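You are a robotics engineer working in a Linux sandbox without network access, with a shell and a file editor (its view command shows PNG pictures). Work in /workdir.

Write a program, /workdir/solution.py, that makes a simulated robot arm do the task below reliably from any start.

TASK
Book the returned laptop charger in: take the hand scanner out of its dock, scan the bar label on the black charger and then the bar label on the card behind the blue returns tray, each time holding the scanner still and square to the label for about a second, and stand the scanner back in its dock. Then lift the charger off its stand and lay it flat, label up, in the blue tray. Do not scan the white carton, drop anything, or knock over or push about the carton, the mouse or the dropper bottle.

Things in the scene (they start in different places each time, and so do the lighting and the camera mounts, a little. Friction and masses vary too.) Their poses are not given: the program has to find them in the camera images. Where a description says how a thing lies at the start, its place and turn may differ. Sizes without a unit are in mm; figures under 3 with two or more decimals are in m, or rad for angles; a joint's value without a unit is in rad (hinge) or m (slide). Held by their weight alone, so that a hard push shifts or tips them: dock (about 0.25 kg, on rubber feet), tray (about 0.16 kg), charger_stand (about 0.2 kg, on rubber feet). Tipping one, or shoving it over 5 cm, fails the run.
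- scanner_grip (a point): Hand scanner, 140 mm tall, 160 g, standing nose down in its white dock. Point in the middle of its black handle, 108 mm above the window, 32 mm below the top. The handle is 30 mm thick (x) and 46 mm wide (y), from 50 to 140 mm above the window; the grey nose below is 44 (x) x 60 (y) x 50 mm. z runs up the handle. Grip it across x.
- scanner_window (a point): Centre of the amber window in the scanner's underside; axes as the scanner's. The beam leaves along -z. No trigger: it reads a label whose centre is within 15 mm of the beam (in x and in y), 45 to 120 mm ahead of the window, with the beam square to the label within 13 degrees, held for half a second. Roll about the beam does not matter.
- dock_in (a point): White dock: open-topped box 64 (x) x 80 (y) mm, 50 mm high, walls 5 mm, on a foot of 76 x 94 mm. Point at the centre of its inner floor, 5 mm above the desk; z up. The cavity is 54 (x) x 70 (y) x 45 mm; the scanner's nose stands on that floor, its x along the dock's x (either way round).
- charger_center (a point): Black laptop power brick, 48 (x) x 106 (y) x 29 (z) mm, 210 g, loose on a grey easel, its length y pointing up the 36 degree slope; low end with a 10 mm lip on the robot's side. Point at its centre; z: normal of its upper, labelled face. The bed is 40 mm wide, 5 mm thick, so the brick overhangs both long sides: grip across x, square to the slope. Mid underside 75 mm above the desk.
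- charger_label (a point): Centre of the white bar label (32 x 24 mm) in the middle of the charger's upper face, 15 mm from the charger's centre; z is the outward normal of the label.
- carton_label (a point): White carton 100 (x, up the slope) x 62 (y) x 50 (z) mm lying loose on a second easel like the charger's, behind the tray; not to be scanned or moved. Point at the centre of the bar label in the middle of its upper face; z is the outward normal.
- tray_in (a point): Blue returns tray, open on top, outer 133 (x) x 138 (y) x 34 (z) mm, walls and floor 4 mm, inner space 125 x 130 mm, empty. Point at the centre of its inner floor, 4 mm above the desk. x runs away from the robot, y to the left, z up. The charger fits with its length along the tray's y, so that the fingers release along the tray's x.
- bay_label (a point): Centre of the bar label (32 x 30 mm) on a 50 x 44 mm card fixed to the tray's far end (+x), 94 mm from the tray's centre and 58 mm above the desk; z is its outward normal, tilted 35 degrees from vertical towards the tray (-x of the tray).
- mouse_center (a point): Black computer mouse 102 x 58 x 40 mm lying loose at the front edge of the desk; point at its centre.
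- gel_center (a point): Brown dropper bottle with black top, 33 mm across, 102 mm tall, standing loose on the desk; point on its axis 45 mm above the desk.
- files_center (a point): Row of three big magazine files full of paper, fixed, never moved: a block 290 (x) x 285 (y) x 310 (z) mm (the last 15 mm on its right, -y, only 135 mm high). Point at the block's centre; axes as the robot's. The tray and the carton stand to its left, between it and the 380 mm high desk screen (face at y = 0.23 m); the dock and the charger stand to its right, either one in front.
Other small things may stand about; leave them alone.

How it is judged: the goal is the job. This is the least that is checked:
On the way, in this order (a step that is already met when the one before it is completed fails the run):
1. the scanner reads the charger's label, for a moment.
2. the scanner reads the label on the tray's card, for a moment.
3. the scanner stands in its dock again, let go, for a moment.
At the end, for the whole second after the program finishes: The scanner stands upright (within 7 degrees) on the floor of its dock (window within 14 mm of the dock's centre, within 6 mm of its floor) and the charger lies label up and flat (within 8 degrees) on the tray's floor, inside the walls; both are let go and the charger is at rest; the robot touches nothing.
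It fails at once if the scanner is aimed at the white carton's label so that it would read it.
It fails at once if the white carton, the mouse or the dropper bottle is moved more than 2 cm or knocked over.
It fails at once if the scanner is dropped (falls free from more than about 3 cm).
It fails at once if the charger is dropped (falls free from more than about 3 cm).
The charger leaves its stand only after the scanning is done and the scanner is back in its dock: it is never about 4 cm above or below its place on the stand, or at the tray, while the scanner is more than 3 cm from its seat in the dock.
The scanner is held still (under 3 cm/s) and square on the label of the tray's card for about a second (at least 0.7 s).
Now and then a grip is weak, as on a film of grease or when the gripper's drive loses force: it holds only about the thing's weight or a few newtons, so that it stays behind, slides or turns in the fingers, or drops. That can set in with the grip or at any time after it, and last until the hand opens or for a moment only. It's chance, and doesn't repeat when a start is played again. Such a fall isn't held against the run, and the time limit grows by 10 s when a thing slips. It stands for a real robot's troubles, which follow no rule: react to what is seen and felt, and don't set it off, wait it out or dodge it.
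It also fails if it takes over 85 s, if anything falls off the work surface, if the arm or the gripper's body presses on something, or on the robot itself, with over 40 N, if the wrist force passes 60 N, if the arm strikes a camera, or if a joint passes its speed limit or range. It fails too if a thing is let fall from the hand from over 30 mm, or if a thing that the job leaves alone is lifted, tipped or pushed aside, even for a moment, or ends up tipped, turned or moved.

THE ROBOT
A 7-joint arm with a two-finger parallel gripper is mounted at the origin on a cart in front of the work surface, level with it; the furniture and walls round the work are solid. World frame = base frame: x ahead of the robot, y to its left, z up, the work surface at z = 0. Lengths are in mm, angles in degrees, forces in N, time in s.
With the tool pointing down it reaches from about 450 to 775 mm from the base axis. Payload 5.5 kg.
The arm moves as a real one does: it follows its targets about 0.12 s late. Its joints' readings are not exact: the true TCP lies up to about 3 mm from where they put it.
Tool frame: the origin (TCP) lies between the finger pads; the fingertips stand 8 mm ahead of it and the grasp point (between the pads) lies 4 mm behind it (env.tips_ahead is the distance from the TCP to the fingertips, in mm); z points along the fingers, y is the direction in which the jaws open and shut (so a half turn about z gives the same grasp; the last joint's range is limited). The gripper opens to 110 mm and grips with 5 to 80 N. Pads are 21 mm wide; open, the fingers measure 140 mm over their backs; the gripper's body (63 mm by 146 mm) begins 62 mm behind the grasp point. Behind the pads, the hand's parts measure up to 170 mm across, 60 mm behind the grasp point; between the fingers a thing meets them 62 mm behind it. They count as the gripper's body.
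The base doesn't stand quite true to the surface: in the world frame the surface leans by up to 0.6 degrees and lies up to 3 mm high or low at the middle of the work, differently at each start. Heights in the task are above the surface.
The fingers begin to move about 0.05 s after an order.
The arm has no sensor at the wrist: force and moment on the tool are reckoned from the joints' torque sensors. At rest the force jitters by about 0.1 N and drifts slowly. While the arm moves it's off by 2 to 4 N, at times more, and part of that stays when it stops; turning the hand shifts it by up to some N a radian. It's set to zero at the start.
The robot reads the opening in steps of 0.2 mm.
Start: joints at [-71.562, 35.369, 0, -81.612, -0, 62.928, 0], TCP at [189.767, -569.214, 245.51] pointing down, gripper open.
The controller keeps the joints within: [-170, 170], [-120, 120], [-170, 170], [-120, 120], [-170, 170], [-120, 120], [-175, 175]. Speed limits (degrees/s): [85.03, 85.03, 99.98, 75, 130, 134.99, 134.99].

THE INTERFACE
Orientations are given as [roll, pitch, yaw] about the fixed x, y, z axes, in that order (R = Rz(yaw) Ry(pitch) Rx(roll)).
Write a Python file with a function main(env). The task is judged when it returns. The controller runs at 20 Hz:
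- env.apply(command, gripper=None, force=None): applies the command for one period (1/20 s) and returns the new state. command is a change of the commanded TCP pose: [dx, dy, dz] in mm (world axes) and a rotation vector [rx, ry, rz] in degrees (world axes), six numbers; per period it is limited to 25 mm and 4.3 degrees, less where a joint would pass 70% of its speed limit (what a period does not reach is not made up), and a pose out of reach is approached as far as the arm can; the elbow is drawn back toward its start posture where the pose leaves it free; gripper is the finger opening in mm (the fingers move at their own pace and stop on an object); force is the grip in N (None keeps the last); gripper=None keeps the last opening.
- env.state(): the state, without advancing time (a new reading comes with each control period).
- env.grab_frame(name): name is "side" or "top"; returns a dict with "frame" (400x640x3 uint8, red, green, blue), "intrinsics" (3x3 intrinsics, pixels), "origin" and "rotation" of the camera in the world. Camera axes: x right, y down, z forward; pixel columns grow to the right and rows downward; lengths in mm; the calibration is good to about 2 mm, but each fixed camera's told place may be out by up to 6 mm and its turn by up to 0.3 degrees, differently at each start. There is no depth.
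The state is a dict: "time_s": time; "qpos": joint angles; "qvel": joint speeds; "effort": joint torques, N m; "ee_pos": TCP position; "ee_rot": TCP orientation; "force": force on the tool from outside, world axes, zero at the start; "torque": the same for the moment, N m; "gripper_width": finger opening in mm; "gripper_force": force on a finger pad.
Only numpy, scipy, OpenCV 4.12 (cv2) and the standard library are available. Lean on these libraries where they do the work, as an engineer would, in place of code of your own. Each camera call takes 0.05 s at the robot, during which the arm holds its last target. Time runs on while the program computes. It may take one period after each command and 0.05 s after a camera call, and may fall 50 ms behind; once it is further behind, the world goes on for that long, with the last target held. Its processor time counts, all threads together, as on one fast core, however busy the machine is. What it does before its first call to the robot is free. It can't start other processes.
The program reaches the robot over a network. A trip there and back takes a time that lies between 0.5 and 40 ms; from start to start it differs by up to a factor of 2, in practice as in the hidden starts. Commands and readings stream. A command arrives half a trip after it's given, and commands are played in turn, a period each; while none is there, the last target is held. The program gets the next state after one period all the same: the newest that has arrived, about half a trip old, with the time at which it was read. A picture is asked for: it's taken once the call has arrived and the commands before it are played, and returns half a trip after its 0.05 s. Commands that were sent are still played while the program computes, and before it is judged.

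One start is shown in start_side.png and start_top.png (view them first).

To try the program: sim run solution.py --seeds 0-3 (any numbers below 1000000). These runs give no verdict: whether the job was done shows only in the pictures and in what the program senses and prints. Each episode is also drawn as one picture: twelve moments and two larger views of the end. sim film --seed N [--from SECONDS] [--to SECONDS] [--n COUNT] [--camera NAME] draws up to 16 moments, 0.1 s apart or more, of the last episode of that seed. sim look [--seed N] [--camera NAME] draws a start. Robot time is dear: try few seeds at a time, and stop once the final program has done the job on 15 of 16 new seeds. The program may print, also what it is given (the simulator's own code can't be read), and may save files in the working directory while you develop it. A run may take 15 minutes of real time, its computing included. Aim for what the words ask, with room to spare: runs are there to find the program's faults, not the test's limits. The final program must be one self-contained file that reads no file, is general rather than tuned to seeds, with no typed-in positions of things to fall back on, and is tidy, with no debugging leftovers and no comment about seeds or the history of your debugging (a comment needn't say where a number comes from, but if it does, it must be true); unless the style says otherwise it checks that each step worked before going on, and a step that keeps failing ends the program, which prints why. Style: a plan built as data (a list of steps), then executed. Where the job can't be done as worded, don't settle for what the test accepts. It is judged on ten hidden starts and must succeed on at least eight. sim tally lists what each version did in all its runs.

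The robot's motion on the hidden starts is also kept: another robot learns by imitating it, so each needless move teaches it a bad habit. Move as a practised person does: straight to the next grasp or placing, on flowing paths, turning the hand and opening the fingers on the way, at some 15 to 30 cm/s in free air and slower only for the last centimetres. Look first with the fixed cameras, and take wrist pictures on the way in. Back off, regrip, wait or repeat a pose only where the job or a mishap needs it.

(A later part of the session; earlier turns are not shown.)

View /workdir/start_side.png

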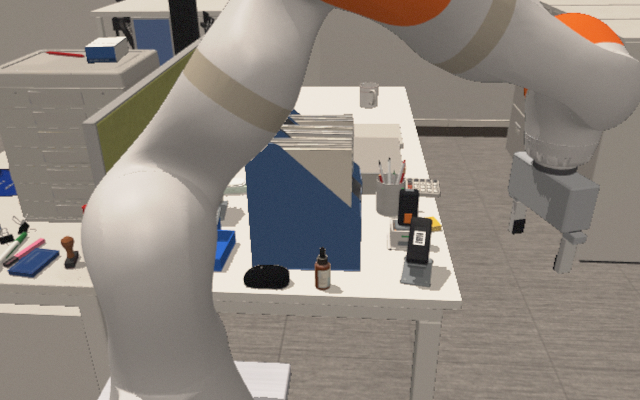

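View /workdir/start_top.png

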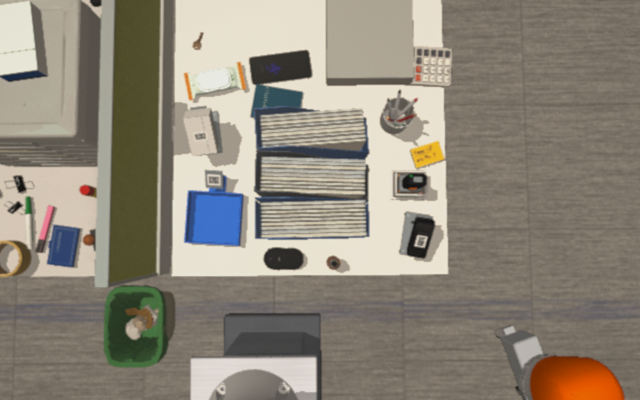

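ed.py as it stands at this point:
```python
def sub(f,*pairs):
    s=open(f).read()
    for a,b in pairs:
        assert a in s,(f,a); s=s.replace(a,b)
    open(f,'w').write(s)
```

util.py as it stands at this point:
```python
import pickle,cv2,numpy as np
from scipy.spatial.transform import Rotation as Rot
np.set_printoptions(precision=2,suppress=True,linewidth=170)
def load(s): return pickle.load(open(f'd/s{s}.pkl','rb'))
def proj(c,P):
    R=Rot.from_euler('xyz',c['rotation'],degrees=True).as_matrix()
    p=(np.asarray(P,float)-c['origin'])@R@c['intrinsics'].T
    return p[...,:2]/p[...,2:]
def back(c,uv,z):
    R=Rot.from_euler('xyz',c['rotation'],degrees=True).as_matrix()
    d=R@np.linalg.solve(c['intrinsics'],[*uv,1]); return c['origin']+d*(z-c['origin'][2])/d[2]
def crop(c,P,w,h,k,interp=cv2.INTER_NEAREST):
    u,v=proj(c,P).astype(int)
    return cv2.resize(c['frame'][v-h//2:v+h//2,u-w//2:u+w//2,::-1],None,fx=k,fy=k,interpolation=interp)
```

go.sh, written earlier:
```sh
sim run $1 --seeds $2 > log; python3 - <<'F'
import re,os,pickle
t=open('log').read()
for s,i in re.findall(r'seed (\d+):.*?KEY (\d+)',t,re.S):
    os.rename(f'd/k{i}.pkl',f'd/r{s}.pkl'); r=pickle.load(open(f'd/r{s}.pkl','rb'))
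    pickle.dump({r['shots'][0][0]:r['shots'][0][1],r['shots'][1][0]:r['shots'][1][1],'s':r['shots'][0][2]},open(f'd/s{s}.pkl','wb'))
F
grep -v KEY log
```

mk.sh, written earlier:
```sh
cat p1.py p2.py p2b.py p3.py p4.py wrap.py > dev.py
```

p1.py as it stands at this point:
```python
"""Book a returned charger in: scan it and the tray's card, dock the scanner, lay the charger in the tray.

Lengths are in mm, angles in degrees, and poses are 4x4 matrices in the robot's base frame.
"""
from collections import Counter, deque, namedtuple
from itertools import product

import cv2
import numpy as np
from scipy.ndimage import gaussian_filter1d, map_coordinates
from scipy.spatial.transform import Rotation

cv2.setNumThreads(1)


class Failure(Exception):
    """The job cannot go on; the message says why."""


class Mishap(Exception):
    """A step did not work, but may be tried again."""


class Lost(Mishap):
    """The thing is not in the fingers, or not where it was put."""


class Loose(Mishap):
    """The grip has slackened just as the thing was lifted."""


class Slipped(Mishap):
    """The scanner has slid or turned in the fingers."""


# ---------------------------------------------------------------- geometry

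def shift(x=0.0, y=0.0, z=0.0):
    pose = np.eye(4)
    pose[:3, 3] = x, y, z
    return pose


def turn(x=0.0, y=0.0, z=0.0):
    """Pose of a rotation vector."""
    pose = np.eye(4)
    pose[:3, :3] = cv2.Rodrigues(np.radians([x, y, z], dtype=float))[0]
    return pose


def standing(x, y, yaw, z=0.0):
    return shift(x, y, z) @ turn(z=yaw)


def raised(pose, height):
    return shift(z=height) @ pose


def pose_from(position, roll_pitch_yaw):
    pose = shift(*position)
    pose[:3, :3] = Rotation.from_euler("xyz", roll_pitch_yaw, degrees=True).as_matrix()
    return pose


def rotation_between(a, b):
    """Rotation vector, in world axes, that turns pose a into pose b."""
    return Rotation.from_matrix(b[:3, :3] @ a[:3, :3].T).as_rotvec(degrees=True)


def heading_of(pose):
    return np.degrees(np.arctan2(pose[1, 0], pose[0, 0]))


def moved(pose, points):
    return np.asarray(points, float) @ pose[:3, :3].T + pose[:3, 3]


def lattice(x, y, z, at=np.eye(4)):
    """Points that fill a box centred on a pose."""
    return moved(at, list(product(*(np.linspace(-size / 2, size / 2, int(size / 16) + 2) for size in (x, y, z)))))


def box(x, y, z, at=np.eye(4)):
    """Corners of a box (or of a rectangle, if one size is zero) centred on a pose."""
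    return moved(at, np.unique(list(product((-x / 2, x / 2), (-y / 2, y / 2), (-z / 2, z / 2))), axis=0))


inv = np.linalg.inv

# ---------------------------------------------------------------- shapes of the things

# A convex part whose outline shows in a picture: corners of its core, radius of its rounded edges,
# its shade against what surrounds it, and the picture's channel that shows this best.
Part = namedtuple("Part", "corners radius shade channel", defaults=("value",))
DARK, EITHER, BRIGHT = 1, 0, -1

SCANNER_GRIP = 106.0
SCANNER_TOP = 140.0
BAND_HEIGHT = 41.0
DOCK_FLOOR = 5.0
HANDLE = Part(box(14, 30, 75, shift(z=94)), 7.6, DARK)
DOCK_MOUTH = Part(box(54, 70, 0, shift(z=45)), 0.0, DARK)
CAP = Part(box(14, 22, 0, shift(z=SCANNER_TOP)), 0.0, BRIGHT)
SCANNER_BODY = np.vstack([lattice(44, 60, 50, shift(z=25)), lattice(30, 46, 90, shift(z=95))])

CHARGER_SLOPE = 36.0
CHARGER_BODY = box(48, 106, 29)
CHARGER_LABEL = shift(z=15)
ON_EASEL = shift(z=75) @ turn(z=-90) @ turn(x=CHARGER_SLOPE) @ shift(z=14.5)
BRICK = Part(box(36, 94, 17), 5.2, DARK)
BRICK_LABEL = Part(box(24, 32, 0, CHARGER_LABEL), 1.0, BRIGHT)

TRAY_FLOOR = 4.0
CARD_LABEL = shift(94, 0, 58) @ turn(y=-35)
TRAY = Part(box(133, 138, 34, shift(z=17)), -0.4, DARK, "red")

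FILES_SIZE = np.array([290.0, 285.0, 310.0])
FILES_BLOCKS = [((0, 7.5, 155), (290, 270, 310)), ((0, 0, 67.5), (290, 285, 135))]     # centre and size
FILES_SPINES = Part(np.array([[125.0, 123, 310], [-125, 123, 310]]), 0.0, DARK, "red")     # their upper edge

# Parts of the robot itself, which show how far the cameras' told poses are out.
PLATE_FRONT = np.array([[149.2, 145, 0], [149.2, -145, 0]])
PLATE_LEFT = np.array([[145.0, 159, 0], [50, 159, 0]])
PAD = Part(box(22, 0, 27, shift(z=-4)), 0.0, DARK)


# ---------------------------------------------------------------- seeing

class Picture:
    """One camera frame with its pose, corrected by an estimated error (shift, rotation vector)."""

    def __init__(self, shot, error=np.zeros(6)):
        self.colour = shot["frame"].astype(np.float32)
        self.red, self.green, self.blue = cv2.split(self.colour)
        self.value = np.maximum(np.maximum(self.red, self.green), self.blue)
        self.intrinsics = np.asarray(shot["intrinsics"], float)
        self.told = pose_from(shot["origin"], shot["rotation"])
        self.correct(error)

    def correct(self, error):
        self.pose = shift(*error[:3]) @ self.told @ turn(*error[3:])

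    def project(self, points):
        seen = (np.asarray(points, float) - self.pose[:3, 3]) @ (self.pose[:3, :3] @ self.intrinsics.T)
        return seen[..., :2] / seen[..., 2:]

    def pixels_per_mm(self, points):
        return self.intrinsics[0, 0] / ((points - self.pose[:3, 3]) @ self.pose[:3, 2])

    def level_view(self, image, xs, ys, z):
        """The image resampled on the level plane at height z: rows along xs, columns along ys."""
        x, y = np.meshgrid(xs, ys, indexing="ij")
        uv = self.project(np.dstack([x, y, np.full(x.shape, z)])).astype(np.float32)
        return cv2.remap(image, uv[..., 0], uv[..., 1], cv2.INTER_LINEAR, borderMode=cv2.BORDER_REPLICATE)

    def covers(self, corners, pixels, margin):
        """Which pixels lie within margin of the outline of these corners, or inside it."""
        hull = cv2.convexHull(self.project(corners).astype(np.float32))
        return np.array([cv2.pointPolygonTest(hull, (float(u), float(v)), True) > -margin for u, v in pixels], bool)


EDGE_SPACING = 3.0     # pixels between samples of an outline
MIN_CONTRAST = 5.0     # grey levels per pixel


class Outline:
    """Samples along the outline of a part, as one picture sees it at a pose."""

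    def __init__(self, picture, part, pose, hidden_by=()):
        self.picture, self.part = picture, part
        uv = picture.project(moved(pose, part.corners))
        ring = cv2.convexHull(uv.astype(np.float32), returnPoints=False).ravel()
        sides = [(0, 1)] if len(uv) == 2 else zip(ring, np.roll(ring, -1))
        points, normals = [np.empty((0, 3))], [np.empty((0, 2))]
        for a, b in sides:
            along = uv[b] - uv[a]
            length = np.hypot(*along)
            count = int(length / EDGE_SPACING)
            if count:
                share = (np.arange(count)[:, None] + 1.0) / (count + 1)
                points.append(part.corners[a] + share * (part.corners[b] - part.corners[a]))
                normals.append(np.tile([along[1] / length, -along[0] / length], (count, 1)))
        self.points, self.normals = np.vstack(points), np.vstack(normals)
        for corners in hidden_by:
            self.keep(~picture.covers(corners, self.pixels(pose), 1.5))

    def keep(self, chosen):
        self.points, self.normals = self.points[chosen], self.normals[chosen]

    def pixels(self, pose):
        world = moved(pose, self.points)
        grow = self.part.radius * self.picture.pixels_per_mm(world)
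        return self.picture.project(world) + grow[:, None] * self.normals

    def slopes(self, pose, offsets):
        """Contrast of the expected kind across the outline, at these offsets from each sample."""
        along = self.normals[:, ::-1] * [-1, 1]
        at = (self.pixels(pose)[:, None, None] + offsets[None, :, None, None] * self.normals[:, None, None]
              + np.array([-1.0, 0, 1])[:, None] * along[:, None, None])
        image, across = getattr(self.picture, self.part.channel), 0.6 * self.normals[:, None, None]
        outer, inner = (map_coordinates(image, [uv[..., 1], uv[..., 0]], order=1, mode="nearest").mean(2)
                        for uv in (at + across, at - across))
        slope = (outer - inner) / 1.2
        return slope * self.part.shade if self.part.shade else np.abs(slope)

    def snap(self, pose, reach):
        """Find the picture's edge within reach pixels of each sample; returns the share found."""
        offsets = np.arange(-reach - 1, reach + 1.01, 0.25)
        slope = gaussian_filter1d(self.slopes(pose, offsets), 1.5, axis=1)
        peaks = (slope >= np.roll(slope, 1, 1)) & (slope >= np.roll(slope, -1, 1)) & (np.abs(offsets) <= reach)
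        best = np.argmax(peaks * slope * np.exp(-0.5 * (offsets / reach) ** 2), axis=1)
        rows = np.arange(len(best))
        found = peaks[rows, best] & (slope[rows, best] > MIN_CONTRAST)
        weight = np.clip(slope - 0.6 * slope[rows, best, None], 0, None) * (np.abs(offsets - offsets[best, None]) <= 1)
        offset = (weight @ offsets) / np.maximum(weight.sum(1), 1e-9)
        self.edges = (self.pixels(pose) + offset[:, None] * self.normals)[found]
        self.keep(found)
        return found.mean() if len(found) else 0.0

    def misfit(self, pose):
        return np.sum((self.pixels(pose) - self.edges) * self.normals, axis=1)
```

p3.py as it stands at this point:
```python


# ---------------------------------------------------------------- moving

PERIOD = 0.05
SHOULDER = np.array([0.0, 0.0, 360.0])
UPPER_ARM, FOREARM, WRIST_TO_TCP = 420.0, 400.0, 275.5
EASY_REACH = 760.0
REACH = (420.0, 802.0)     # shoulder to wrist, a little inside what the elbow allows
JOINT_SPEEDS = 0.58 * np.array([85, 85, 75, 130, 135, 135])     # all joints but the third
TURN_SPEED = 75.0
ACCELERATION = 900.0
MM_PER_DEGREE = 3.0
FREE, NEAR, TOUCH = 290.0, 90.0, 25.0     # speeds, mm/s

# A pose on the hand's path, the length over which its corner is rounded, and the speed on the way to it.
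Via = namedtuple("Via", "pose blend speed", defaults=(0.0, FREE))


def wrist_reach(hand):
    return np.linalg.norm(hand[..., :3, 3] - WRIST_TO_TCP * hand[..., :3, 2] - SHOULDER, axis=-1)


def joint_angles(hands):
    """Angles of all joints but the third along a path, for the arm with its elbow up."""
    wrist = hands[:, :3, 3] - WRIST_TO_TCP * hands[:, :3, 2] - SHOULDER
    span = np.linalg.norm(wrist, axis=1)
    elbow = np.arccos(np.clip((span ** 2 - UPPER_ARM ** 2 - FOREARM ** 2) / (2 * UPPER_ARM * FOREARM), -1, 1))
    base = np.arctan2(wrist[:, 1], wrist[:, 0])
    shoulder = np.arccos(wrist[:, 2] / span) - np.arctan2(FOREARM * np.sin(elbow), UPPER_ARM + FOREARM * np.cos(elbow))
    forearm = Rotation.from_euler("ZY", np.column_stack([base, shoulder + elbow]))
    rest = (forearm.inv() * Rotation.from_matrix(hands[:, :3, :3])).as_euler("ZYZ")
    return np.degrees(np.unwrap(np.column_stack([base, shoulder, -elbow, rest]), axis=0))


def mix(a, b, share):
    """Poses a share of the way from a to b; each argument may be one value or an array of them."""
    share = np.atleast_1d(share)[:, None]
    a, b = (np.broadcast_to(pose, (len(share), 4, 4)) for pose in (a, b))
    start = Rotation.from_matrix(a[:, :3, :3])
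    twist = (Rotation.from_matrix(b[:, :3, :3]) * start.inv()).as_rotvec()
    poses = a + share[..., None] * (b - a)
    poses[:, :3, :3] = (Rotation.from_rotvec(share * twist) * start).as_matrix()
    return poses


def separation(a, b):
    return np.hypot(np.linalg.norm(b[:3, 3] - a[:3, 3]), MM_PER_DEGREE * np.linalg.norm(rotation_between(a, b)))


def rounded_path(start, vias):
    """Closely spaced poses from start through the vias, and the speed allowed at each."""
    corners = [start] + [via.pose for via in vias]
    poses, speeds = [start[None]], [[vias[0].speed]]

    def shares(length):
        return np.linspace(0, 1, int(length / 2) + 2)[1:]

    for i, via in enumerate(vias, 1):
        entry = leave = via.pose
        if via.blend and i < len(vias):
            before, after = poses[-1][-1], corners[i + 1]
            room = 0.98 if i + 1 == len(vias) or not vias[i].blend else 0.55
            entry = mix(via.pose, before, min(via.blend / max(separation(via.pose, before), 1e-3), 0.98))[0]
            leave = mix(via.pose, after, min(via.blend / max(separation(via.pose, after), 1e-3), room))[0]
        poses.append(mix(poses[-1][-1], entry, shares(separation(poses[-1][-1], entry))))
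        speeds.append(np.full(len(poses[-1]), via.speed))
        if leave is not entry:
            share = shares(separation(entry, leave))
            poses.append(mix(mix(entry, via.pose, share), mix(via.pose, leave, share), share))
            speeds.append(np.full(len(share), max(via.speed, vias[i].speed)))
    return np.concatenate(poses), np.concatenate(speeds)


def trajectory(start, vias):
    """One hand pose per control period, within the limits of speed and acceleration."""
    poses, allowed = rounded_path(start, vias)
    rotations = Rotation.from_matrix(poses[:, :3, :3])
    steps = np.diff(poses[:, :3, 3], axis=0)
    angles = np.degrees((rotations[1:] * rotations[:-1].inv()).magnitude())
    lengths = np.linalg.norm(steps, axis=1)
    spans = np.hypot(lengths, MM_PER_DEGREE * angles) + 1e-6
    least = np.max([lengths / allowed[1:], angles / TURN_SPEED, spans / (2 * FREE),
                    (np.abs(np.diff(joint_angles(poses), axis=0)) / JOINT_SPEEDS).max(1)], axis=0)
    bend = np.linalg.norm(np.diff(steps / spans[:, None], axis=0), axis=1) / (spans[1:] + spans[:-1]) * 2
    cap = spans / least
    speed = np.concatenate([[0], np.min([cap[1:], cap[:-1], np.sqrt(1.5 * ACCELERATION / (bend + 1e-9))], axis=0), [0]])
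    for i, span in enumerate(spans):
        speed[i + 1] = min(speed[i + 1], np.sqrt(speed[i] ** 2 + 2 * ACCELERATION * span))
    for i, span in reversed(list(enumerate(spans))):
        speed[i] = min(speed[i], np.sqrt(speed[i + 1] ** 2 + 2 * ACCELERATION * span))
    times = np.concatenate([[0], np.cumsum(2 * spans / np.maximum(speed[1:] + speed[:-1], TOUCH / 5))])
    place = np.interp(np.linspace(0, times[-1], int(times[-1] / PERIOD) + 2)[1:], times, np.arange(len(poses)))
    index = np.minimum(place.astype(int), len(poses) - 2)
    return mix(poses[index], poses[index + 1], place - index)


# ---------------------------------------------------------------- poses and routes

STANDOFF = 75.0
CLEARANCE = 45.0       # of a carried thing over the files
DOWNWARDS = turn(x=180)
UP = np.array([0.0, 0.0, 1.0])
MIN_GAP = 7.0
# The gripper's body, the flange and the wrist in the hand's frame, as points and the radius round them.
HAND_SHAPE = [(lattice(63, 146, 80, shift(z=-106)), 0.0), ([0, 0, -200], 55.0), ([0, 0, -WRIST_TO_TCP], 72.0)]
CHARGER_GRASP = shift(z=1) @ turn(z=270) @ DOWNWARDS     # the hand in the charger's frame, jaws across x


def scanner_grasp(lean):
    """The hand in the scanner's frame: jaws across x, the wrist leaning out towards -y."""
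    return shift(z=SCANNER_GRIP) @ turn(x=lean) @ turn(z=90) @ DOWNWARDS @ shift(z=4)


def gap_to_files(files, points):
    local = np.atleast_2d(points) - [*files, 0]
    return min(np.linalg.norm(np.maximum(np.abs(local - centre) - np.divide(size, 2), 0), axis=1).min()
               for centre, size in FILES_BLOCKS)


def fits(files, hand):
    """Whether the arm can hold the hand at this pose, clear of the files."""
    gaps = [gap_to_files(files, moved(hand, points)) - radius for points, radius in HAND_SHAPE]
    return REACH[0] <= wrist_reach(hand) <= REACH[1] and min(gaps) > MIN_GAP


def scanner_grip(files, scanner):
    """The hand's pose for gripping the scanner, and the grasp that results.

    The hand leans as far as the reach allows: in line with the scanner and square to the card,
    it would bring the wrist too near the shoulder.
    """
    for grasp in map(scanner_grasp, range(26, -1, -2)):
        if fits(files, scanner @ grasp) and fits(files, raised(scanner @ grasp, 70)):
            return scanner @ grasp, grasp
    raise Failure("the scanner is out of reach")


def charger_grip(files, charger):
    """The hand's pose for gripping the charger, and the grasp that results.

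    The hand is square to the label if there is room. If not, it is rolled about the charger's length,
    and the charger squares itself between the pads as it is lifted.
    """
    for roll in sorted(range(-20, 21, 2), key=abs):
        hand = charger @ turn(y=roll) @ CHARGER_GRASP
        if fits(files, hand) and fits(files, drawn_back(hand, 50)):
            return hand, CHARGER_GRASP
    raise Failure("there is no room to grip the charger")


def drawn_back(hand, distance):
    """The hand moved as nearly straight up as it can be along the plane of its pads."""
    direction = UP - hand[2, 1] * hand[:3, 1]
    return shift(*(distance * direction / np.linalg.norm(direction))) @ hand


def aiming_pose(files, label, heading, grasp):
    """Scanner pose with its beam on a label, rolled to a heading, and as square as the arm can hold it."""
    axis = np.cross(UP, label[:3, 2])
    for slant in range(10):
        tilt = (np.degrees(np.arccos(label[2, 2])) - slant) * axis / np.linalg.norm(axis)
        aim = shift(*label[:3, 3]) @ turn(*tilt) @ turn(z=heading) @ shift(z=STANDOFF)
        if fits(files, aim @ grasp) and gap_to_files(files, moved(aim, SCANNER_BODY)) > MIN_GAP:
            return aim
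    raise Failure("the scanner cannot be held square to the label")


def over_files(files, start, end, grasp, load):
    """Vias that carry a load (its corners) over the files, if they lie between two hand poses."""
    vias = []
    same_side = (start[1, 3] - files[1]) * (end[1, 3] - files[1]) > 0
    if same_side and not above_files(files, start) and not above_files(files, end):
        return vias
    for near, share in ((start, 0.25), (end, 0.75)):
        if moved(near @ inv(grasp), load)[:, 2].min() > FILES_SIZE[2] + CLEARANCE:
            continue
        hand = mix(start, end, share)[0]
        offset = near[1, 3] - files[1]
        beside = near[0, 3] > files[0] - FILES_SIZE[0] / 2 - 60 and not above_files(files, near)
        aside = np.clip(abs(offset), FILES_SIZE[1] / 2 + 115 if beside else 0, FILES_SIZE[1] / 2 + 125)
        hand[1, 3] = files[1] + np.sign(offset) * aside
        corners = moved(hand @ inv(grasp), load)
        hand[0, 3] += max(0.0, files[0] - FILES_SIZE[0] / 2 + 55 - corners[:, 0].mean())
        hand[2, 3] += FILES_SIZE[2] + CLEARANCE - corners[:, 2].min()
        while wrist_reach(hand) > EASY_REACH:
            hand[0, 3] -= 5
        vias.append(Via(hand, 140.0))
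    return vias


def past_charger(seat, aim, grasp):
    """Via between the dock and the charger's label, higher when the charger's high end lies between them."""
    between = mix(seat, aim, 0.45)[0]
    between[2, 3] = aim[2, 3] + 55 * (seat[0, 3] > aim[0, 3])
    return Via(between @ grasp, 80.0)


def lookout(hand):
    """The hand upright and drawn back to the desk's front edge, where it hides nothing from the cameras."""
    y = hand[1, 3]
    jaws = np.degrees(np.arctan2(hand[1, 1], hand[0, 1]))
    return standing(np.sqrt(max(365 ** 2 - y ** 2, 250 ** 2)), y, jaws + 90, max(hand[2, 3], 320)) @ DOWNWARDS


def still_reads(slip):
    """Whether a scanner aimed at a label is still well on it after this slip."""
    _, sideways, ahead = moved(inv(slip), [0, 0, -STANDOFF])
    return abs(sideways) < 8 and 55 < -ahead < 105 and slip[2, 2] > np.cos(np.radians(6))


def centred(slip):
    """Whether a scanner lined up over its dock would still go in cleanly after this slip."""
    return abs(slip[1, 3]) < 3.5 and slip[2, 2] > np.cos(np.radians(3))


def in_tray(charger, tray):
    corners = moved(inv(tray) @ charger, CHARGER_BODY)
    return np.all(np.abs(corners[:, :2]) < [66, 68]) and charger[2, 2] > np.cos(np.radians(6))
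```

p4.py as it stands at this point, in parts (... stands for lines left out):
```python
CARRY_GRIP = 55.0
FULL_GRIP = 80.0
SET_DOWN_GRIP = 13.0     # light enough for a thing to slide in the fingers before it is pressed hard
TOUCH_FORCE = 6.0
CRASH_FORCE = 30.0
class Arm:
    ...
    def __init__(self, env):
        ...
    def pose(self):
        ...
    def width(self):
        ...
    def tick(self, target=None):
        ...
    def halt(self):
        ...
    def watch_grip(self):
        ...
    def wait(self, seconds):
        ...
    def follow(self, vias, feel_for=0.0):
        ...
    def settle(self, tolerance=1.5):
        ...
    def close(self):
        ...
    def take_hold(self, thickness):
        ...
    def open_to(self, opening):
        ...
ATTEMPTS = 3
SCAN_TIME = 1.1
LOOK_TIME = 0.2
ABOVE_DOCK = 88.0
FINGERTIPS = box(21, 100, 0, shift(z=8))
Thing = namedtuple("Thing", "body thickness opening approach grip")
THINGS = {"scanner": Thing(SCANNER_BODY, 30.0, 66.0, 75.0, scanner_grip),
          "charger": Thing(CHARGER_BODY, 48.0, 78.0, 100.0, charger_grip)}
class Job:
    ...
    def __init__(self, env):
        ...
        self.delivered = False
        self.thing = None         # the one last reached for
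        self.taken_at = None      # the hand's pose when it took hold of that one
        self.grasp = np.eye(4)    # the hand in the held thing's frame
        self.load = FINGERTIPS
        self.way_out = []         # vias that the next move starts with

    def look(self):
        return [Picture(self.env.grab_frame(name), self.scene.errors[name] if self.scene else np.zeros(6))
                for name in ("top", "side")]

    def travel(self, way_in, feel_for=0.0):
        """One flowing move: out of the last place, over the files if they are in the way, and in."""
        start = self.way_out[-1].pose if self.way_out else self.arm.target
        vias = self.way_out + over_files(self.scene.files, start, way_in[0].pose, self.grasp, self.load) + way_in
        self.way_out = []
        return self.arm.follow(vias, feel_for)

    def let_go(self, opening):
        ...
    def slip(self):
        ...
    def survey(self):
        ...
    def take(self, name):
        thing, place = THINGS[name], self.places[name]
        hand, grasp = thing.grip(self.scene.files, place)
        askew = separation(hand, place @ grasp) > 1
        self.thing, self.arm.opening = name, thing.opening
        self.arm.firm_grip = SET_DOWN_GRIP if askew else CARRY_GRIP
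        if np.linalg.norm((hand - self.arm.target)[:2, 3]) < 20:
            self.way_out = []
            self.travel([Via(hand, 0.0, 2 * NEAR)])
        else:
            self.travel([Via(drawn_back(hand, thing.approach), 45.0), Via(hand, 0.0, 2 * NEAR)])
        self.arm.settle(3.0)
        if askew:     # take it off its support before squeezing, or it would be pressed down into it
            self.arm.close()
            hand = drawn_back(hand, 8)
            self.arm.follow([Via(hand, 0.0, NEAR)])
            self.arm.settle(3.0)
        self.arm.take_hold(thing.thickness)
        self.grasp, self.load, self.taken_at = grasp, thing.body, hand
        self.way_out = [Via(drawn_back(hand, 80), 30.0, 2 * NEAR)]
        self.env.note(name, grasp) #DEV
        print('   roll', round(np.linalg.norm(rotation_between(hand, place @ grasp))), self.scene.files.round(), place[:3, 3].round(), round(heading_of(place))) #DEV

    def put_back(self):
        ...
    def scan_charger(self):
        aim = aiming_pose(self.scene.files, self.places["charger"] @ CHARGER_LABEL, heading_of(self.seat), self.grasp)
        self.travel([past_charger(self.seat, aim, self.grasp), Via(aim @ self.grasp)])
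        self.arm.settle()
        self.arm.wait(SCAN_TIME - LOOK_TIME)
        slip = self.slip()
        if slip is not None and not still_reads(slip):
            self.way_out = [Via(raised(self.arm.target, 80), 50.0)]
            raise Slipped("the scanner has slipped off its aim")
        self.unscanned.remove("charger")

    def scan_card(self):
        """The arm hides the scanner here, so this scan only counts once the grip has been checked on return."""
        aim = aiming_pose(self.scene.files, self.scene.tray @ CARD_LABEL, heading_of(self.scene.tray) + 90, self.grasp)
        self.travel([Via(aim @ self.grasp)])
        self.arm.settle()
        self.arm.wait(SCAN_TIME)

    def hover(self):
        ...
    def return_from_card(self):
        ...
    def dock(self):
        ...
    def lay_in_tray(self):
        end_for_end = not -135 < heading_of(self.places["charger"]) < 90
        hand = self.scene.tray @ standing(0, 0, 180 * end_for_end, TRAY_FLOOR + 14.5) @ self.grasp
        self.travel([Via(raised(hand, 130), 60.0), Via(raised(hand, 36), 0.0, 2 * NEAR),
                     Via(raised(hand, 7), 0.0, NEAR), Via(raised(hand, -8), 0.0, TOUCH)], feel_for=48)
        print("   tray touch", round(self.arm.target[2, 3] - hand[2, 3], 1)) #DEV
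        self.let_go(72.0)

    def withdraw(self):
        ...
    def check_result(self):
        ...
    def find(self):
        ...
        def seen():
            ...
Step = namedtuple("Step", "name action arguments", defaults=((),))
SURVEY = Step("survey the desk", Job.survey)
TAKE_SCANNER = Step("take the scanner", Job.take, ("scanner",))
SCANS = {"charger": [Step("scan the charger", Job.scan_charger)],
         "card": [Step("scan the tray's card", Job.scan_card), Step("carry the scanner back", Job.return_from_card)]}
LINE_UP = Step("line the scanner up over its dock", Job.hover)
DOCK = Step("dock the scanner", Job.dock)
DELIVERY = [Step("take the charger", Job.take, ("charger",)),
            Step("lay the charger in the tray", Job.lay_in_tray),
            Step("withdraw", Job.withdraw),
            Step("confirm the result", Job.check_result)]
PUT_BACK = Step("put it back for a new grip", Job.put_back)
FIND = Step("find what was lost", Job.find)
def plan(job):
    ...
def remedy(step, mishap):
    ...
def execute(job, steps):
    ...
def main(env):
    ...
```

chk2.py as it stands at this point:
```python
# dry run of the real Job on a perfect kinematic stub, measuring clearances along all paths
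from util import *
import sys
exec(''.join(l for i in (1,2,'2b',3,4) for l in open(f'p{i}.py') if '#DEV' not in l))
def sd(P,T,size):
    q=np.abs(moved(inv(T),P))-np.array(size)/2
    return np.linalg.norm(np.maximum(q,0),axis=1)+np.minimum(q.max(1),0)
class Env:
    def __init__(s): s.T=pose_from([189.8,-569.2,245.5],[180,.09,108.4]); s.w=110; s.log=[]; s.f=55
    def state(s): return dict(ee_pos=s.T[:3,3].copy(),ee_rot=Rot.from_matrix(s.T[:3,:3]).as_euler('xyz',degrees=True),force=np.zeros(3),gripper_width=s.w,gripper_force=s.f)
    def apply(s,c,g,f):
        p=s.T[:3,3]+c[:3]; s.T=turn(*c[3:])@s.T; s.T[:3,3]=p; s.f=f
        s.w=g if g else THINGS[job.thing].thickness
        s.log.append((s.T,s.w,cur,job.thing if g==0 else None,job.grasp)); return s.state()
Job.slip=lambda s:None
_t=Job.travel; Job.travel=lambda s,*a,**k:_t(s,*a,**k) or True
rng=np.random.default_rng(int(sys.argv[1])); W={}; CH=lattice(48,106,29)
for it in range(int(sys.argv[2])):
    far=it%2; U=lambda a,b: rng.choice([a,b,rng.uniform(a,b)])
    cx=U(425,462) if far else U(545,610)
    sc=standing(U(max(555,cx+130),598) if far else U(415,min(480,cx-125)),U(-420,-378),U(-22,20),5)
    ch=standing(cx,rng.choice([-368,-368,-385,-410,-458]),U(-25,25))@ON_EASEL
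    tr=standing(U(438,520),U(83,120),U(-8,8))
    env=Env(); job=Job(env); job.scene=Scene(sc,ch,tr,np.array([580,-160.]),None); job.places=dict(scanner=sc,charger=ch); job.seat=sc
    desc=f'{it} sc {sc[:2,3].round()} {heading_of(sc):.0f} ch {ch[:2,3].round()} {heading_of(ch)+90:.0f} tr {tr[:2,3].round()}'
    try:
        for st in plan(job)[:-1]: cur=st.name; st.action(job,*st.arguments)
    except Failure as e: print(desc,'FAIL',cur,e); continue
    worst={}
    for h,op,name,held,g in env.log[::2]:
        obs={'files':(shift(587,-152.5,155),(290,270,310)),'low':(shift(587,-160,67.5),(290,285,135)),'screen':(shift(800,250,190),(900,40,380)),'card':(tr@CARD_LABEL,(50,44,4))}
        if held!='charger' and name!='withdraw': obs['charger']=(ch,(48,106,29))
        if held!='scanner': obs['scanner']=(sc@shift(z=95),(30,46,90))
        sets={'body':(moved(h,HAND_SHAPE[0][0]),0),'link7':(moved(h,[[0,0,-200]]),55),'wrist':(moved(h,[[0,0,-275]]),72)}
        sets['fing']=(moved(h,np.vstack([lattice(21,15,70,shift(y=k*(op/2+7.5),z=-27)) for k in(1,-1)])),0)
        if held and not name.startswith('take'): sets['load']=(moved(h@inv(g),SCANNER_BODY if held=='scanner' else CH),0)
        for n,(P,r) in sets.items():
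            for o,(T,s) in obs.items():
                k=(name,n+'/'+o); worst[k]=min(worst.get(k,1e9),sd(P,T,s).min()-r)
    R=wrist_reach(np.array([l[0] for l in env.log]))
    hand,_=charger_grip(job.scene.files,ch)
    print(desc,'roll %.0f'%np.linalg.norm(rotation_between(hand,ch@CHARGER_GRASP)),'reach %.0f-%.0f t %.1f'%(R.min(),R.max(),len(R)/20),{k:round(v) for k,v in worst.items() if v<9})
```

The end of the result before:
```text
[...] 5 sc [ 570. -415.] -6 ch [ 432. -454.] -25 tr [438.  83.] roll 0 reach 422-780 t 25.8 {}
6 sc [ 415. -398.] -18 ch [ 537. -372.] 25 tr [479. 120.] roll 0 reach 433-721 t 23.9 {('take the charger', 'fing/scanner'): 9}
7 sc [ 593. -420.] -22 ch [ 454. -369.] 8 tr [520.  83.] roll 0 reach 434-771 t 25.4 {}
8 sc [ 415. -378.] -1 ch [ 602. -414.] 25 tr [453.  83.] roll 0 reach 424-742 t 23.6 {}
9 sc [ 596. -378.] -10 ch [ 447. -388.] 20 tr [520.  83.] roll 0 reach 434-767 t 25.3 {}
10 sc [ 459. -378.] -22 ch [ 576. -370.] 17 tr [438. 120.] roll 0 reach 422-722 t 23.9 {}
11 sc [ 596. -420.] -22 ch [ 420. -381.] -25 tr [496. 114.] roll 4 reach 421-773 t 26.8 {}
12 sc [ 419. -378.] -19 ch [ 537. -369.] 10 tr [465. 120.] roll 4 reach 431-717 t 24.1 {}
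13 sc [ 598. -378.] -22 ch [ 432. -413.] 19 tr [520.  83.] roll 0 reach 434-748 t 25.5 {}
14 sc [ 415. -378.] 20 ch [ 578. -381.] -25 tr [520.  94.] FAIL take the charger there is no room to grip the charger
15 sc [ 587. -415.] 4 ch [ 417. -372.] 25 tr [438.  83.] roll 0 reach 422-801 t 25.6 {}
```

```bash
cd /workdir; python3 - <<'E'
from ed import sub
sub('p1.py',("[[125.0, 123, 310], [-125, 123, 310]]","[[-125.0, 123, 310], [125, 123, 310]]"),
("FILES_BLOCKS = [((0, 7.5, 155), (290, 270, 310)), ((0, 0, 67.5), (290, 285, 135))]     # centre and size\n","FILES_BLOCKS = [(shift(0, 7.5, 155), (290, 270, 310)), (shift(z=67.5), (290, 285, 135))]     # centre and size\n"),
("\n# Parts of the robot itself","SCREEN_Y = 230.0\n\n# Parts of the robot itself"))
s=open('p3.py').read()
a=s.index('def gap_to_files'); b=s.index('def drawn_back')
s=s[:a]+'''def gap(blocks, points):
    """Least distance from the points to any of the blocks (centre pose, size)."""
    return min(np.linalg.norm(np.maximum(np.abs(moved(inv(pose), points)) - np.divide(size, 2), 0), axis=-1).min()
               for pose, size in blocks)


def room(blocks, *hands):
    """Least gap between the blocks and the hand at these poses; none if a pose is out of reach."""
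    if not all(REACH[0] <= wrist_reach(hand) <= REACH[1] for hand in hands):
        return -np.inf
    return min(gap(blocks, moved(hand, points)) - radius for hand in hands for points, radius in HAND_SHAPE)


def first_with_room(options, purpose):
    """Of the options (choice, room), best liked first, the first with room to spare or else the roomiest."""
    roomiest, most = None, 1.0
    for choice, spare in options:
        if spare > MIN_GAP:
            return choice
        if spare > most:
            roomiest, most = choice, spare
    if roomiest is None:
        raise Failure(f"there is no room or no reach to {purpose}")
    return roomiest


def files_blocks(scene):
    return [(shift(*scene.files) @ centre, size) for centre, size in FILES_BLOCKS]


def scanner_grip(scene, scanner):
    """The hand's pose for gripping the scanner, and the grasp that results.

    The hand leans as far as the reach allows: in line with the scanner and square to the card,
    it would bring the wrist too near the shoulder.
    """
    def option(lean):
        grasp = shift(z=SCANNER_GRIP) @ turn(x=lean) @ turn(z=90) @ DOWNWARDS @ shift(z=4)
        hand = scanner @ grasp
        return (hand, grasp), room(files_blocks(scene), hand, raised(hand, 70))

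    return first_with_room(map(option, range(26, -1, -2)), "grip the scanner")


def charger_grip(scene, charger):
    """The hand's pose for gripping the charger, and the grasp that results.

    The hand is square to the label and at its middle if there is room. If not, it grips further up
    the slope, or rolls about the charger's length and lets the charger square itself between the pads.
    """
    blocks = files_blocks(scene) + [(scene.scanner @ shift(z=SCANNER_TOP / 2), (30, 46, SCANNER_TOP))]

    def option(along, roll):
        grasp = shift(y=along, z=1) @ turn(z=270) @ DOWNWARDS
        hand = charger @ turn(y=roll) @ grasp
        return (hand, grasp), room(blocks, hand, drawn_back(hand, 50))

    ways = sorted(product(range(0, 29, 7), range(-18, 19, 3)), key=lambda way: way[0] + 4 * abs(way[1]))
    return first_with_room((option(*way) for way in ways), "grip the charger")


def laying_pose(scene, hand, grasp):
    """The hand's pose with the charger on the tray's floor: the nearer way round that keeps the wrist off the screen."""
    ends = [scene.tray @ standing(0, 0, yaw, TRAY_FLOOR + 14.5) @ grasp for yaw in (0, 180)]
    ends.sort(key=lambda end: np.linalg.norm(rotation_between(hand, end)) + 60 * (end[1, 3] < ends_hint))
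    return ends[0]


'''+s[b:]
s=s.replace('''    ends.sort(key=lambda end: np.linalg.norm(rotation_between(hand, end)) + 60 * (end[1, 3] < ends_hint))
    return ends[0]
''','''    usual, other = ends if heading_of(turn(z=180) @ hand) > -45 else ends[::-1]
    return other if usual[1, 3] > max(SCREEN_Y - 105, other[1, 3]) else usual
''').replace("the nearer way round that keeps the wrist off the screen","end for end if that keeps the wrist off the screen")
a=s.index('def scanner_grasp'); b=s.index('def gap('); s=s[:a]+s[b:]
a=s.index('def aiming_pose'); b=s.index('def over_files')
s=s[:a]+'''def aiming_pose(scene, label, heading, grasp):
    """Scanner pose with its beam on a label, rolled to a heading, and as square as the arm can hold it."""
    blocks, axis = files_blocks(scene), np.cross(UP, label[:3, 2])

    def option(slant):
        tilt = (np.degrees(np.arccos(label[2, 2])) - slant) * axis / np.linalg.norm(axis)
        aim = shift(*label[:3, 3]) @ turn(*tilt) @ turn(z=heading) @ shift(z=STANDOFF)
        return aim, min(room(blocks, aim @ grasp), gap(blocks, moved(aim, SCANNER_BODY)))

    return first_with_room(map(option, range(10)), "hold the scanner square to the label")


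'''+s[b:]
open('p3.py','w').write(s)
sub('p3.py',("CHARGER_GRASP = shift(z=1) @ turn(z=270) @ DOWNWARDS     # the hand in the charger's frame, jaws across x\n",""),("STANDOFF = 75.0","STANDOFF = 72.0"),
('''        if moved(near @ inv(grasp), load)[:, 2].min() >''','''        held = moved(near @ inv(grasp), load)
        if held[:, 2].min() >'''),("beside = near[0, 3] > files[0] - FILES_SIZE[0] / 2 - 60","beside = held[:, 0].max() > files[0] - FILES_SIZE[0] / 2 - 30"),("a load (its corners)","a load (points of it)"))
sub('p4.py',("thing.grip(self.scene.files,","thing.grip(self.scene,"),("aiming_pose(self.scene.files,","aiming_pose(self.scene,"),
('''        end_for_end = not -135 < heading_of(self.places["charger"]) < 90
        hand = self.scene.tray @ standing(0, 0, 180 * end_for_end, TRAY_FLOOR + 14.5) @ self.grasp
''','''        hand = laying_pose(self.scene, self.arm.target, self.grasp)
'''))
sub('chk2.py',("hand,_=charger_grip(job.scene.files,ch)","hand,gg=charger_grip(job.scene,ch)"),("'roll %.0f'%np.linalg.norm(rotation_between(hand,ch@CHARGER_GRASP))","'along %.0f roll %.0f'%(gg[1,3],np.linalg.norm(rotation_between(hand,ch@gg)))"),("[-368,-368,-385,-410,-458]","[-371,-371,-385,-400,-458]"))
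E
python3 -W ignore vis.py '[*range(14),101,104,106]' | grep -v '^  ' | head -17| cut -c1-30
for i in 1 2 3 4; do OMP_NUM_THREADS=1 python3 chk2.py $i 20 > c$i.txt & done; wait; cat c?.txt | grep -v 'along 0 roll 0.*{}'
```

```text
0 0.31 [ 586.   -162.88] [ 590
1 0.34 [ 582.   -160.64] [ 441
2 0.30 [ 584.   -163.49] [ 586
3 0.32 [ 580.   -159.75] [ 576
4 0.30 [ 580.   -160.21] [ 587
5 0.29 [ 578.   -162.74] [ 589
6 0.29 [ 584.   -160.17] [ 592
7 0.28 [ 582.  -161.8] [ 417.4
8 0.29 [ 578.   -160.98] [ 591
9 0.29 [ 586.   -159.05] [ 418
10 0.33 [ 584.   -162.06] [ 58
11 0.36 [ 572.   -159.07] [ 55
12 0.33 [ 578.   -158.17] [ 47
13 0.30 [ 588.   -161.21] [ 58
101 0.30 [ 578.   -156.59] [ 5
104 0.30 [ 576.   -161.35] [ 5
106 0.30 [ 574.   -163.78] [ 4
0 sc [ 421. -420.] -22 ch [ 570. -370.] -5 tr [438.  83.] along 28 roll 6 reach 424-722 t 23.8 {}
1 sc [ 555. -378.] -5 ch [ 417. -367.] -25 tr [461.  83.] along 14 roll 3 reach 420-747 t 26.1 {('take the charger', 'body/files'): 1}
2 sc [ 420. -420.] -0 ch [ 537. -367.] -25 tr [520. 120.] along 28 roll 15 reach 434-728 t 24.1 {('scan the charger', 'load/files'): 8, ("scan the tray's card", 'load/files'): 9}
6 sc [ 475. -378.] 6 ch [ 602. -367.] -25 tr [455.  85.] along 14 roll 18 reach 428-732 t 23.8 {('scan the charger', 'load/files'): 8, ('take the charger', 'body/files'): 8}
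8 sc [ 420. -420.] -8 ch [ 537. -462.] 25 tr [438.  83.] along 14 roll 0 reach 421-747 t 23.7 {}
10 sc [ 415. -420.] -22 ch [ 537. -462.] 25 tr [438. 111.] along 7 roll 0 reach 424-733 t 23.9 {}
11 sc [ 598. -420.] -22 ch [ 443. -367.] -25 tr [462. 111.] along 0 roll 9 reach 423-774 t 26.7 {('take the charger', 'fing/low'): 9}
12 sc [ 480. -384.] -22 ch [ 602. -396.] -25 tr [438.  97.] along 0 roll 9 reach 423-724 t 24.1 {('take the charger', 'body/low'): 8, ('take the charger', 'wrist/files'): 8}
18 sc [ 415. -378.] -22 ch [ 584. -404.] 25 tr [438. 112.] along 0 roll 0 reach 424-726 t 23.9 {('take the charger', 'fing/scanner'): 9}
1 sc [ 592. -378.] 20 ch [ 454. -367.] -25 tr [520. 116.] along 0 roll 12 reach 434-800 t 27.1 {('take the charger', 'fing/low'): 9}
4 sc [ 480. -378.] 20 ch [ 602. -404.] 25 tr [520.  83.] along 7 roll 0 reach 434-751 t 23.6 {}
6 sc [ 430. -391.] 20 ch [ 602. -396.] -25 tr [438.  83.] along 0 roll 9 reach 422-729 t 23.4 {('take the charger', 'body/low'): 8, ('take the charger', 'wrist/files'): 8}
7 sc [ 598. -401.] -22 ch [ 421. -370.] -6 tr [520.  83.] along 0 roll 0 reach 434-762 t 25.8 {('take the charger', 'body/files'): 8}
8 sc [ 415. -408.] 18 ch [ 566. -367.] -25 tr [484.  85.] along 14 roll 18 reach 433-731 t 23.4 {('scan the charger', 'load/files'): 8, ('take the charger', 'body/files'): 8}
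14 sc [ 420. -378.] 9 ch [ 537. -382.] -19 tr [438.  83.] along 28 roll 6 reach 423-725 t 23.6 {}
15 sc [ 598. -409.] -22 ch [ 417. -367.] -25 tr [441. 120.] along 14 roll 3 reach 420-767 t 27.0 {('take the charger', 'body/files'): 4}
16 sc [ 415. -405.] -22 ch [ 595. -381.] -25 tr [488.  83.] along 21 roll 12 reach 434-720 t 23.8 {}
18 sc [ 436. -420.] -22 ch [ 553. -375.] 25 tr [520.  83.] along 0 roll 0 reach 434-724 t 23.7 {('take the charger', 'fing/scanner'): 8}
0 sc [ 415. -420.] -22 ch [ 537. -404.] 25 tr [438.  83.] along 0 roll 0 reach 422-722 t 23.6 {('take the charger', 'fing/scanner'): 8}
2 sc [ 420. -420.] -6 ch [ 537. -367.] -25 tr [514.  83.] along 28 roll 15 reach 434-727 t 23.9 {('scan the charger', 'load/files'): 7, ("scan the tray's card", 'load/files'): 8}
6 sc [ 415. -378.] -17 ch [ 537. -367.] -25 tr [520. 109.] along 14 roll 18 reach 434-719 t 24.1 {('scan the charger', 'load/files'): 8, ('take the charger', 'body/files'): 8}
7 sc [ 592. -405.] -22 ch [ 454. -396.] -25 tr [520.  83.] along 0 roll 3 reach 434-760 t 26.4 {}
8 sc [ 451. -403.] -22 ch [ 569. -367.] -25 tr [470. 120.] along 14 roll 18 reach 431-724 t 24.1 {('scan the charger', 'load/files'): 8, ('take the charger', 'body/files'): 8}
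9 sc [ 592. -420.] 17 ch [ 454. -381.] -25 tr [507.  83.] along 0 roll 9 reach 432-802 t 26.9 {}
14 sc [ 440. -420.] -0 ch [ 557. -381.] -25 tr [520. 120.] along 21 roll 12 reach 434-733 t 24.1 {}
15 sc [ 592. -378.] 15 ch [ 454. -396.] -25 tr [520. 120.] along 0 roll 3 reach 434-800 t 27.3 {}
17 sc [ 592. -420.] -5 ch [ 452. -370.] -6 tr [520. 120.] along 0 roll 0 reach 434-799 t 26.4 {('take the charger', 'body/files'): 8, ('lay the charger in the tray', 'body/files'): 9}
18 sc [ 418. -378.] 20 ch [ 538. -369.] -14 tr [438.  83.] along 21 roll 9 reach 423-725 t 23.6 {('take the charger', 'body/files'): 8, ('take the charger', 'body/low'): 8}
0 sc [ 480. -378.] 20 ch [ 598. -398.] -16 tr [438. 120.] along 7 roll 3 reach 421-737 t 23.9 {('take the charger', 'wrist/files'): 8}
1 sc [ 598. -378.] 20 ch [ 454. -367.] -25 tr [515.  83.] along 0 roll 12 reach 434-804 t 27.0 {('take the charger', 'fing/low'): 9}
2 sc [ 452. -420.] -22 ch [ 569. -389.] 25 tr [438.  83.] along 0 roll 0 reach 422-727 t 23.7 {('take the charger', 'fing/scanner'): 8}
4 sc [ 415. -420.] -10 ch [ 537. -462.] 25 tr [438. 120.] along 7 roll 0 reach 425-744 t 23.9 {}
6 sc [ 415. -398.] -18 ch [ 537. -375.] 25 tr [479. 120.] along 0 roll 0 reach 433-721 t 23.9 {('take the charger', 'fing/scanner'): 9}
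10 sc [ 459. -378.] -22 ch [ 576. -373.] 17 tr [438. 120.] along 0 roll 0 reach 423-722 t 23.9 {('take the charger', 'body/scanner'): 9}
11 sc [ 596. -420.] -22 ch [ 420. -381.] -25 tr [496. 114.] along 7 roll 0 reach 420-773 t 26.8 {('take the charger', 'body/files'): 7}
12 sc [ 419. -378.] -19 ch [ 537. -372.] 10 tr [465. 120.] along 0 roll 3 reach 431-717 t 24.1 {}
14 sc [ 415. -378.] 20 ch [ 578. -381.] -25 tr [520.  94.] along 21 roll 12 reach 434-725 t 23.6 {}
18 sc [ 461. -420.] 20 ch [ 602. -398.] -12 tr [438.  83.] along 0 roll 3 reach 422-744 t 23.6 {}
19 sc [ 598. -420.] -22 ch [ 429. -367.] -25 tr [452. 120.] along 0 roll 6 reach 423-774 t 27.0 {}
```

```bash
cd /workdir; python3 - <<'E'
from ed import sub
sub('p3.py',("MIN_GAP = 7.0","MIN_GAP = 8.0"),
('''    return min(gap(blocks, moved(hand, points)) - radius for hand in hands for points, radius in HAND_SHAPE)
''','''    return min(hand_gap(blocks, hand) for hand in hands)
'''),('def room(','''def hand_gap(blocks, hand):
    return min(gap(blocks, moved(hand, points)) - radius for points, radius in HAND_SHAPE)


def room('''),('def past_charger(','''def round_files(scene, start, end):
    """A via that bows a move on the files' right side outwards, if the turning hand would pass close to them."""
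    if max(start[1, 3], end[1, 3]) > scene.files[1] - FILES_SIZE[1] / 2:
        return []
    gaps = [(hand_gap(files_blocks(scene), hand), hand) for hand in mix(start, end, np.linspace(0.2, 0.8, 5))]
    least, hand = min(gaps, key=lambda entry: entry[0])
    return [Via(shift(y=least - 40) @ hand, 80.0)] if least < 20 else []


def past_charger('''))
sub('p4.py',('''            self.travel([Via(drawn_back(hand, thing.approach), 45.0), Via(hand, 0.0, 2 * NEAR)])
''','''            above = drawn_back(hand, thing.approach)
            self.travel(round_files(self.scene, self.clear_pose, above) + [Via(above, 45.0), Via(hand, 0.0, 2 * NEAR)])
'''),('''        start = self.way_out[-1].pose if self.way_out else self.arm.target
        vias = self.way_out + over_files(self.scene.files, start, way_in[0].pose, self.grasp, self.load) + way_in
        self.way_out = []
''','''        crossing = over_files(self.scene.files, self.clear_pose, way_in[0].pose, self.grasp, self.load)
        vias, self.way_out = self.way_out + crossing + way_in, []
'''),('    def look(self):','''    @property
    def clear_pose(self):
        """Where the hand is free to move on from."""
        return self.way_out[-1].pose if self.way_out else self.arm.target

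    def look(self):'''))
E
for i in 1 2 3 4; do OMP_NUM_THREADS=1 python3 chk2.py $i 20 > c$i.txt & done; wait; cat c?.txt | grep -E 'FAIL|: -?[0-7][,}]'
sh mk.sh; sh go.sh dev.py 106
(cat dev.py; cat <<'E'
def _g(scene,ch):
    g=shift(y=21,z=1)@turn(z=270)@DOWNWARDS
    return ch@turn(y=18)@g,g
THINGS['charger']=THINGS['charger']._replace(grip=_g)
_i=Job.__init__
def _ii(s,e): _i(s,e); s.unscanned=[]
Job.__init__=_ii
E
) > f1.py; sh go.sh f1.py 3
python3 - <<'E'
from util import *
exec(open('p1.py').read())
print((turn(z=-90)@turn(y=18))[:3,2])
for sd in (106,3):
  r=pickle.load(open(f'd/r{sd}.pkl','rb')); L=r['log']
  i=[k for k,x in enumerate(L) if x[1]==0 and 44<x[3]['gripper_width']<60 and x[3]['gripper_force']>0][0]
  for c,g,f,s in L[i-5:i+20]: print('%.2f'%s['time_s'],s['ee_pos'],s['force'],round(s['gripper_width'],1),round(s['gripper_force'],1),round(f))
E
```

```text
seed 106: ran (26.63 s, 0.24 s of it while the program computed)
  peaks (forces smoothed over 0.04 s; joint_speed as a share of its limit): {'wrist_N': 6.67, 'joint_speed': 0.55}
  printed:
    0.0 survey the desk
    0.0 take the scanner
       roll 0 [ 574. -164.] [ 435. -403.    3.] -14
    2.3 scan the charger
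       slip 23.7 [0.  0.8 1.6] [ 0.   0.6 -0.2]
    4.5 scan the tray's card
    9.3 carry the scanner back
       slip 29.3 [ 0.5 -0.6  2.4] [ 0.1 -1.   0.3]
    13.0 dock the scanner
       dock touch -7.0
    Could not dock the scanner: the dock's floor was not felt.
    15.0 find what was lost
       again [0.78]
       again [ 433.2 -402.7    2.5] [-1.1 -0.9 -0.3  0.6  0.  -2.8] [0.85 1.   0.8  0.38]
    15.2 take the charger
       roll 6 [ 574. -164.] [ 595. -371.   87.] -96
    18.8 lay the charger in the tray
       tray touch 1.8
    23.6 withdraw
    25.1 confirm the result
       again [0.88]
       again [458.4  90.4  18.7] [-0.4  0.8  0.2 -0.2 -0.3 -2.4] [1. 1.]
       again [0.87]
       again [ 433.6 -402.9    3.2] [-0.7 -1.1  0.4  0.3 -0.2 -1.5] [0.92 1.   1.   0.62]
    The charger is booked in.
seed 106 drawn, picture: /workdir/pics/film_50_106.png
1 run
seed 3: ran (11.0 s, 0.23 s of it while the program computed)
  peaks (forces smoothed over 0.04 s; joint_speed as a share of its limit): {'wrist_N': 9.04, 'joint_speed': 0.61}
  printed:
    0.0 survey the desk
    0.0 take the charger
       roll 18 [ 580. -160.] [ 416. -454.   83.] -89
    3.1 lay the charger in the tray
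       tray touch 3.1
    8.0 withdraw
    9.5 confirm the result
       again [0.83]
       again [472.9 117.5  18.6] [ 1.7 -0.2  0.1  0.  -0.8  4.3] [1. 1.]
       again [0.85]
       again [ 5.776e+02 -3.827e+02  4.000e-01] [ 2.5 -1.   0.4 -0.1 -1.2 -4. ] [1.   1.   0.69 0.83]
    The charger is booked in.
seed 3 drawn, picture: /workdir/pics/film_51_3.png
1 run
[ 0.   -0.31  0.95]
18.00 [ 616.42 -373.97  107.32] [-2.94 -0.97 -2.4 ] 77.9 0.0 13
18.05 [ 616.39 -373.82  105.18] [-3.1  -1.52 -0.4 ] 77.9 0.0 13
18.10 [ 616.42 -373.79  104.28] [-2.99 -1.17 -0.26] 77.9 0.0 13
18.15 [ 616.46 -373.78  103.95] [-2.91 -1.05  0.11] 71.1 0.0 13
18.20 [ 616.49 -373.8   103.83] [-2.99 -1.03 -0.07] 55.2 0.0 13
18.25 [ 616.54 -373.79  103.82] [-2.38 -0.99 -1.14] 48.4 12.7 13
18.30 [ 616.52 -373.8   103.78] [-2.85 -0.41  0.02] 48.4 12.7 13
18.35 [ 616.53 -373.78  103.79] [-2.71 -0.4  -0.14] 48.4 12.7 13
18.40 [ 616.45 -373.78  104.08] [-3.14 -0.84 -2.57] 48.4 12.7 13
18.45 [ 616.37 -373.86  105.21] [-2.47 -0.84 -3.02] 48.4 12.7 13
18.50 [ 616.37 -374.04  107.22] [-1.8  -1.49 -3.07] 48.4 12.7 13
18.55 [ 616.42 -374.26  109.3 ] [-2.45 -1.35 -2.36] 48.4 12.7 13
18.60 [ 616.47 -374.42  110.67] [-3.42 -2.54 -2.16] 47.7 54.0 55
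18.65 [ 616.47 -374.49  111.29] [-2.81 -3.14 -2.79] 47.7 54.0 55
18.70 [ 616.44 -374.48  111.51] [-2.73 -3.21 -3.14] 47.7 54.0 55
18.75 [ 616.43 -374.48  111.6 ] [-2.55 -3.24 -2.84] 47.7 54.0 55
18.80 [ 616.42 -374.46  111.63] [-2.82 -3.03 -3.24] 47.7 54.0 55
18.85 [ 616.37 -374.47  112.03] [-3.06 -2.8  -3.81] 47.7 54.0 55
18.90 [ 616.33 -374.55  113.4 ] [-3.3  -2.8  -4.48] 47.7 54.0 55
18.95 [ 616.26 -374.76  116.34] [-3.18 -2.24 -4.57] 47.7 54.0 55
19.00 [ 616.22 -375.17  121.29] [-3.6  -1.27 -6.4 ] 47.7 54.0 55
19.05 [ 616.23 -375.79  128.13] [-1.83 -3.36 -4.79] 47.7 54.0 55
19.10 [ 616.26 -376.54  136.21] [-2.01 -2.88 -3.53] 47.7 54.0 55
19.15 [ 616.29 -377.33  144.85] [-2.07 -2.37 -4.5 ] 47.7 54.0 55
19.20 [ 616.28 -378.12  153.75] [-2.54 -1.14 -5.39] 47.7 54.0 55
2.27 [ 432.95 -455.79  103.19] [-2.37 -0.47 -2.78] 77.9 0.0 13
2.33 [ 432.77 -454.89   99.57] [-2.54 -0.94 -2.86] 77.9 0.0 13
2.38 [ 432.65 -454.32   97.54] [-2.43 -0.77 -2.54] 77.9 0.0 13
2.42 [ 432.61 -454.11   96.66] [-1.86 -1.22 -2.11] 77.9 0.0 13
2.48 [ 432.62 -454.06   96.33] [-1.73 -1.51 -2.14] 71.1 0.0 13
2.52 [ 432.62 -454.03   96.21] [-1.89 -1.57 -1.99] 55.2 0.2 13
2.58 [ 432.65 -453.93   96.25] [-4.29  0.39  2.58] 52.5 13.0 13
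2.62 [ 432.65 -453.96   96.25] [-3.95  0.43  2.62] 52.5 13.0 13
2.67 [ 432.65 -453.97   96.26] [-4.1   0.32  2.03] 52.5 13.0 13
2.73 [ 432.62 -454.06   96.52] [-2.19 -1.11 -5.16] 52.5 13.0 13
2.77 [ 432.62 -454.37   97.58] [-1.48 -0.73 -5.01] 52.5 13.0 13
2.83 [ 432.72 -454.89   99.5 ] [-1.64 -1.21 -4.22] 52.5 13.0 13
2.88 [ 432.86 -455.44  101.5 ] [-1.47 -1.85 -2.44] 52.5 13.0 13
2.92 [ 432.96 -455.81  102.81] [-1.5  -1.71 -3.42] 51.8 55.0 55
2.98 [ 432.98 -455.97  103.4 ] [-1.42 -1.08 -4.35] 51.8 55.0 55
3.02 [ 432.99 -456.    103.63] [-1.27 -1.2  -4.48] 51.8 55.0 55
3.08 [ 432.98 -456.01  103.72] [-1.32 -1.13 -4.43] 51.8 55.0 55
3.12 [ 432.98 -456.01  103.76] [-1.24 -0.89 -4.98] 51.8 55.0 55
3.17 [ 432.98 -456.08  104.17] [-1.17 -0.41 -5.56] 51.8 55.0 55
3.23 [ 433.02 -456.39  105.53] [-1.29 -1.3  -6.12] 51.8 55.0 55
3.27 [ 433.15 -457.08  108.41] [-2.76  0.37 -7.  ] 51.8 55.0 55
3.33 [ 433.39 -458.3   113.24] [-3.48 -0.47 -6.79] 51.8 55.0 55
3.38 [ 433.75 -460.02  119.9 ] [-2.24 -0.23 -6.27] 51.8 55.0 55
3.42 [ 434.19 -462.08  127.74] [-2.63 -0.49 -4.93] 51.8 55.0 55
3.48 [ 434.66 -464.26  136.11] [-0.83 -0.15 -4.34] 51.8 55.0 55
```

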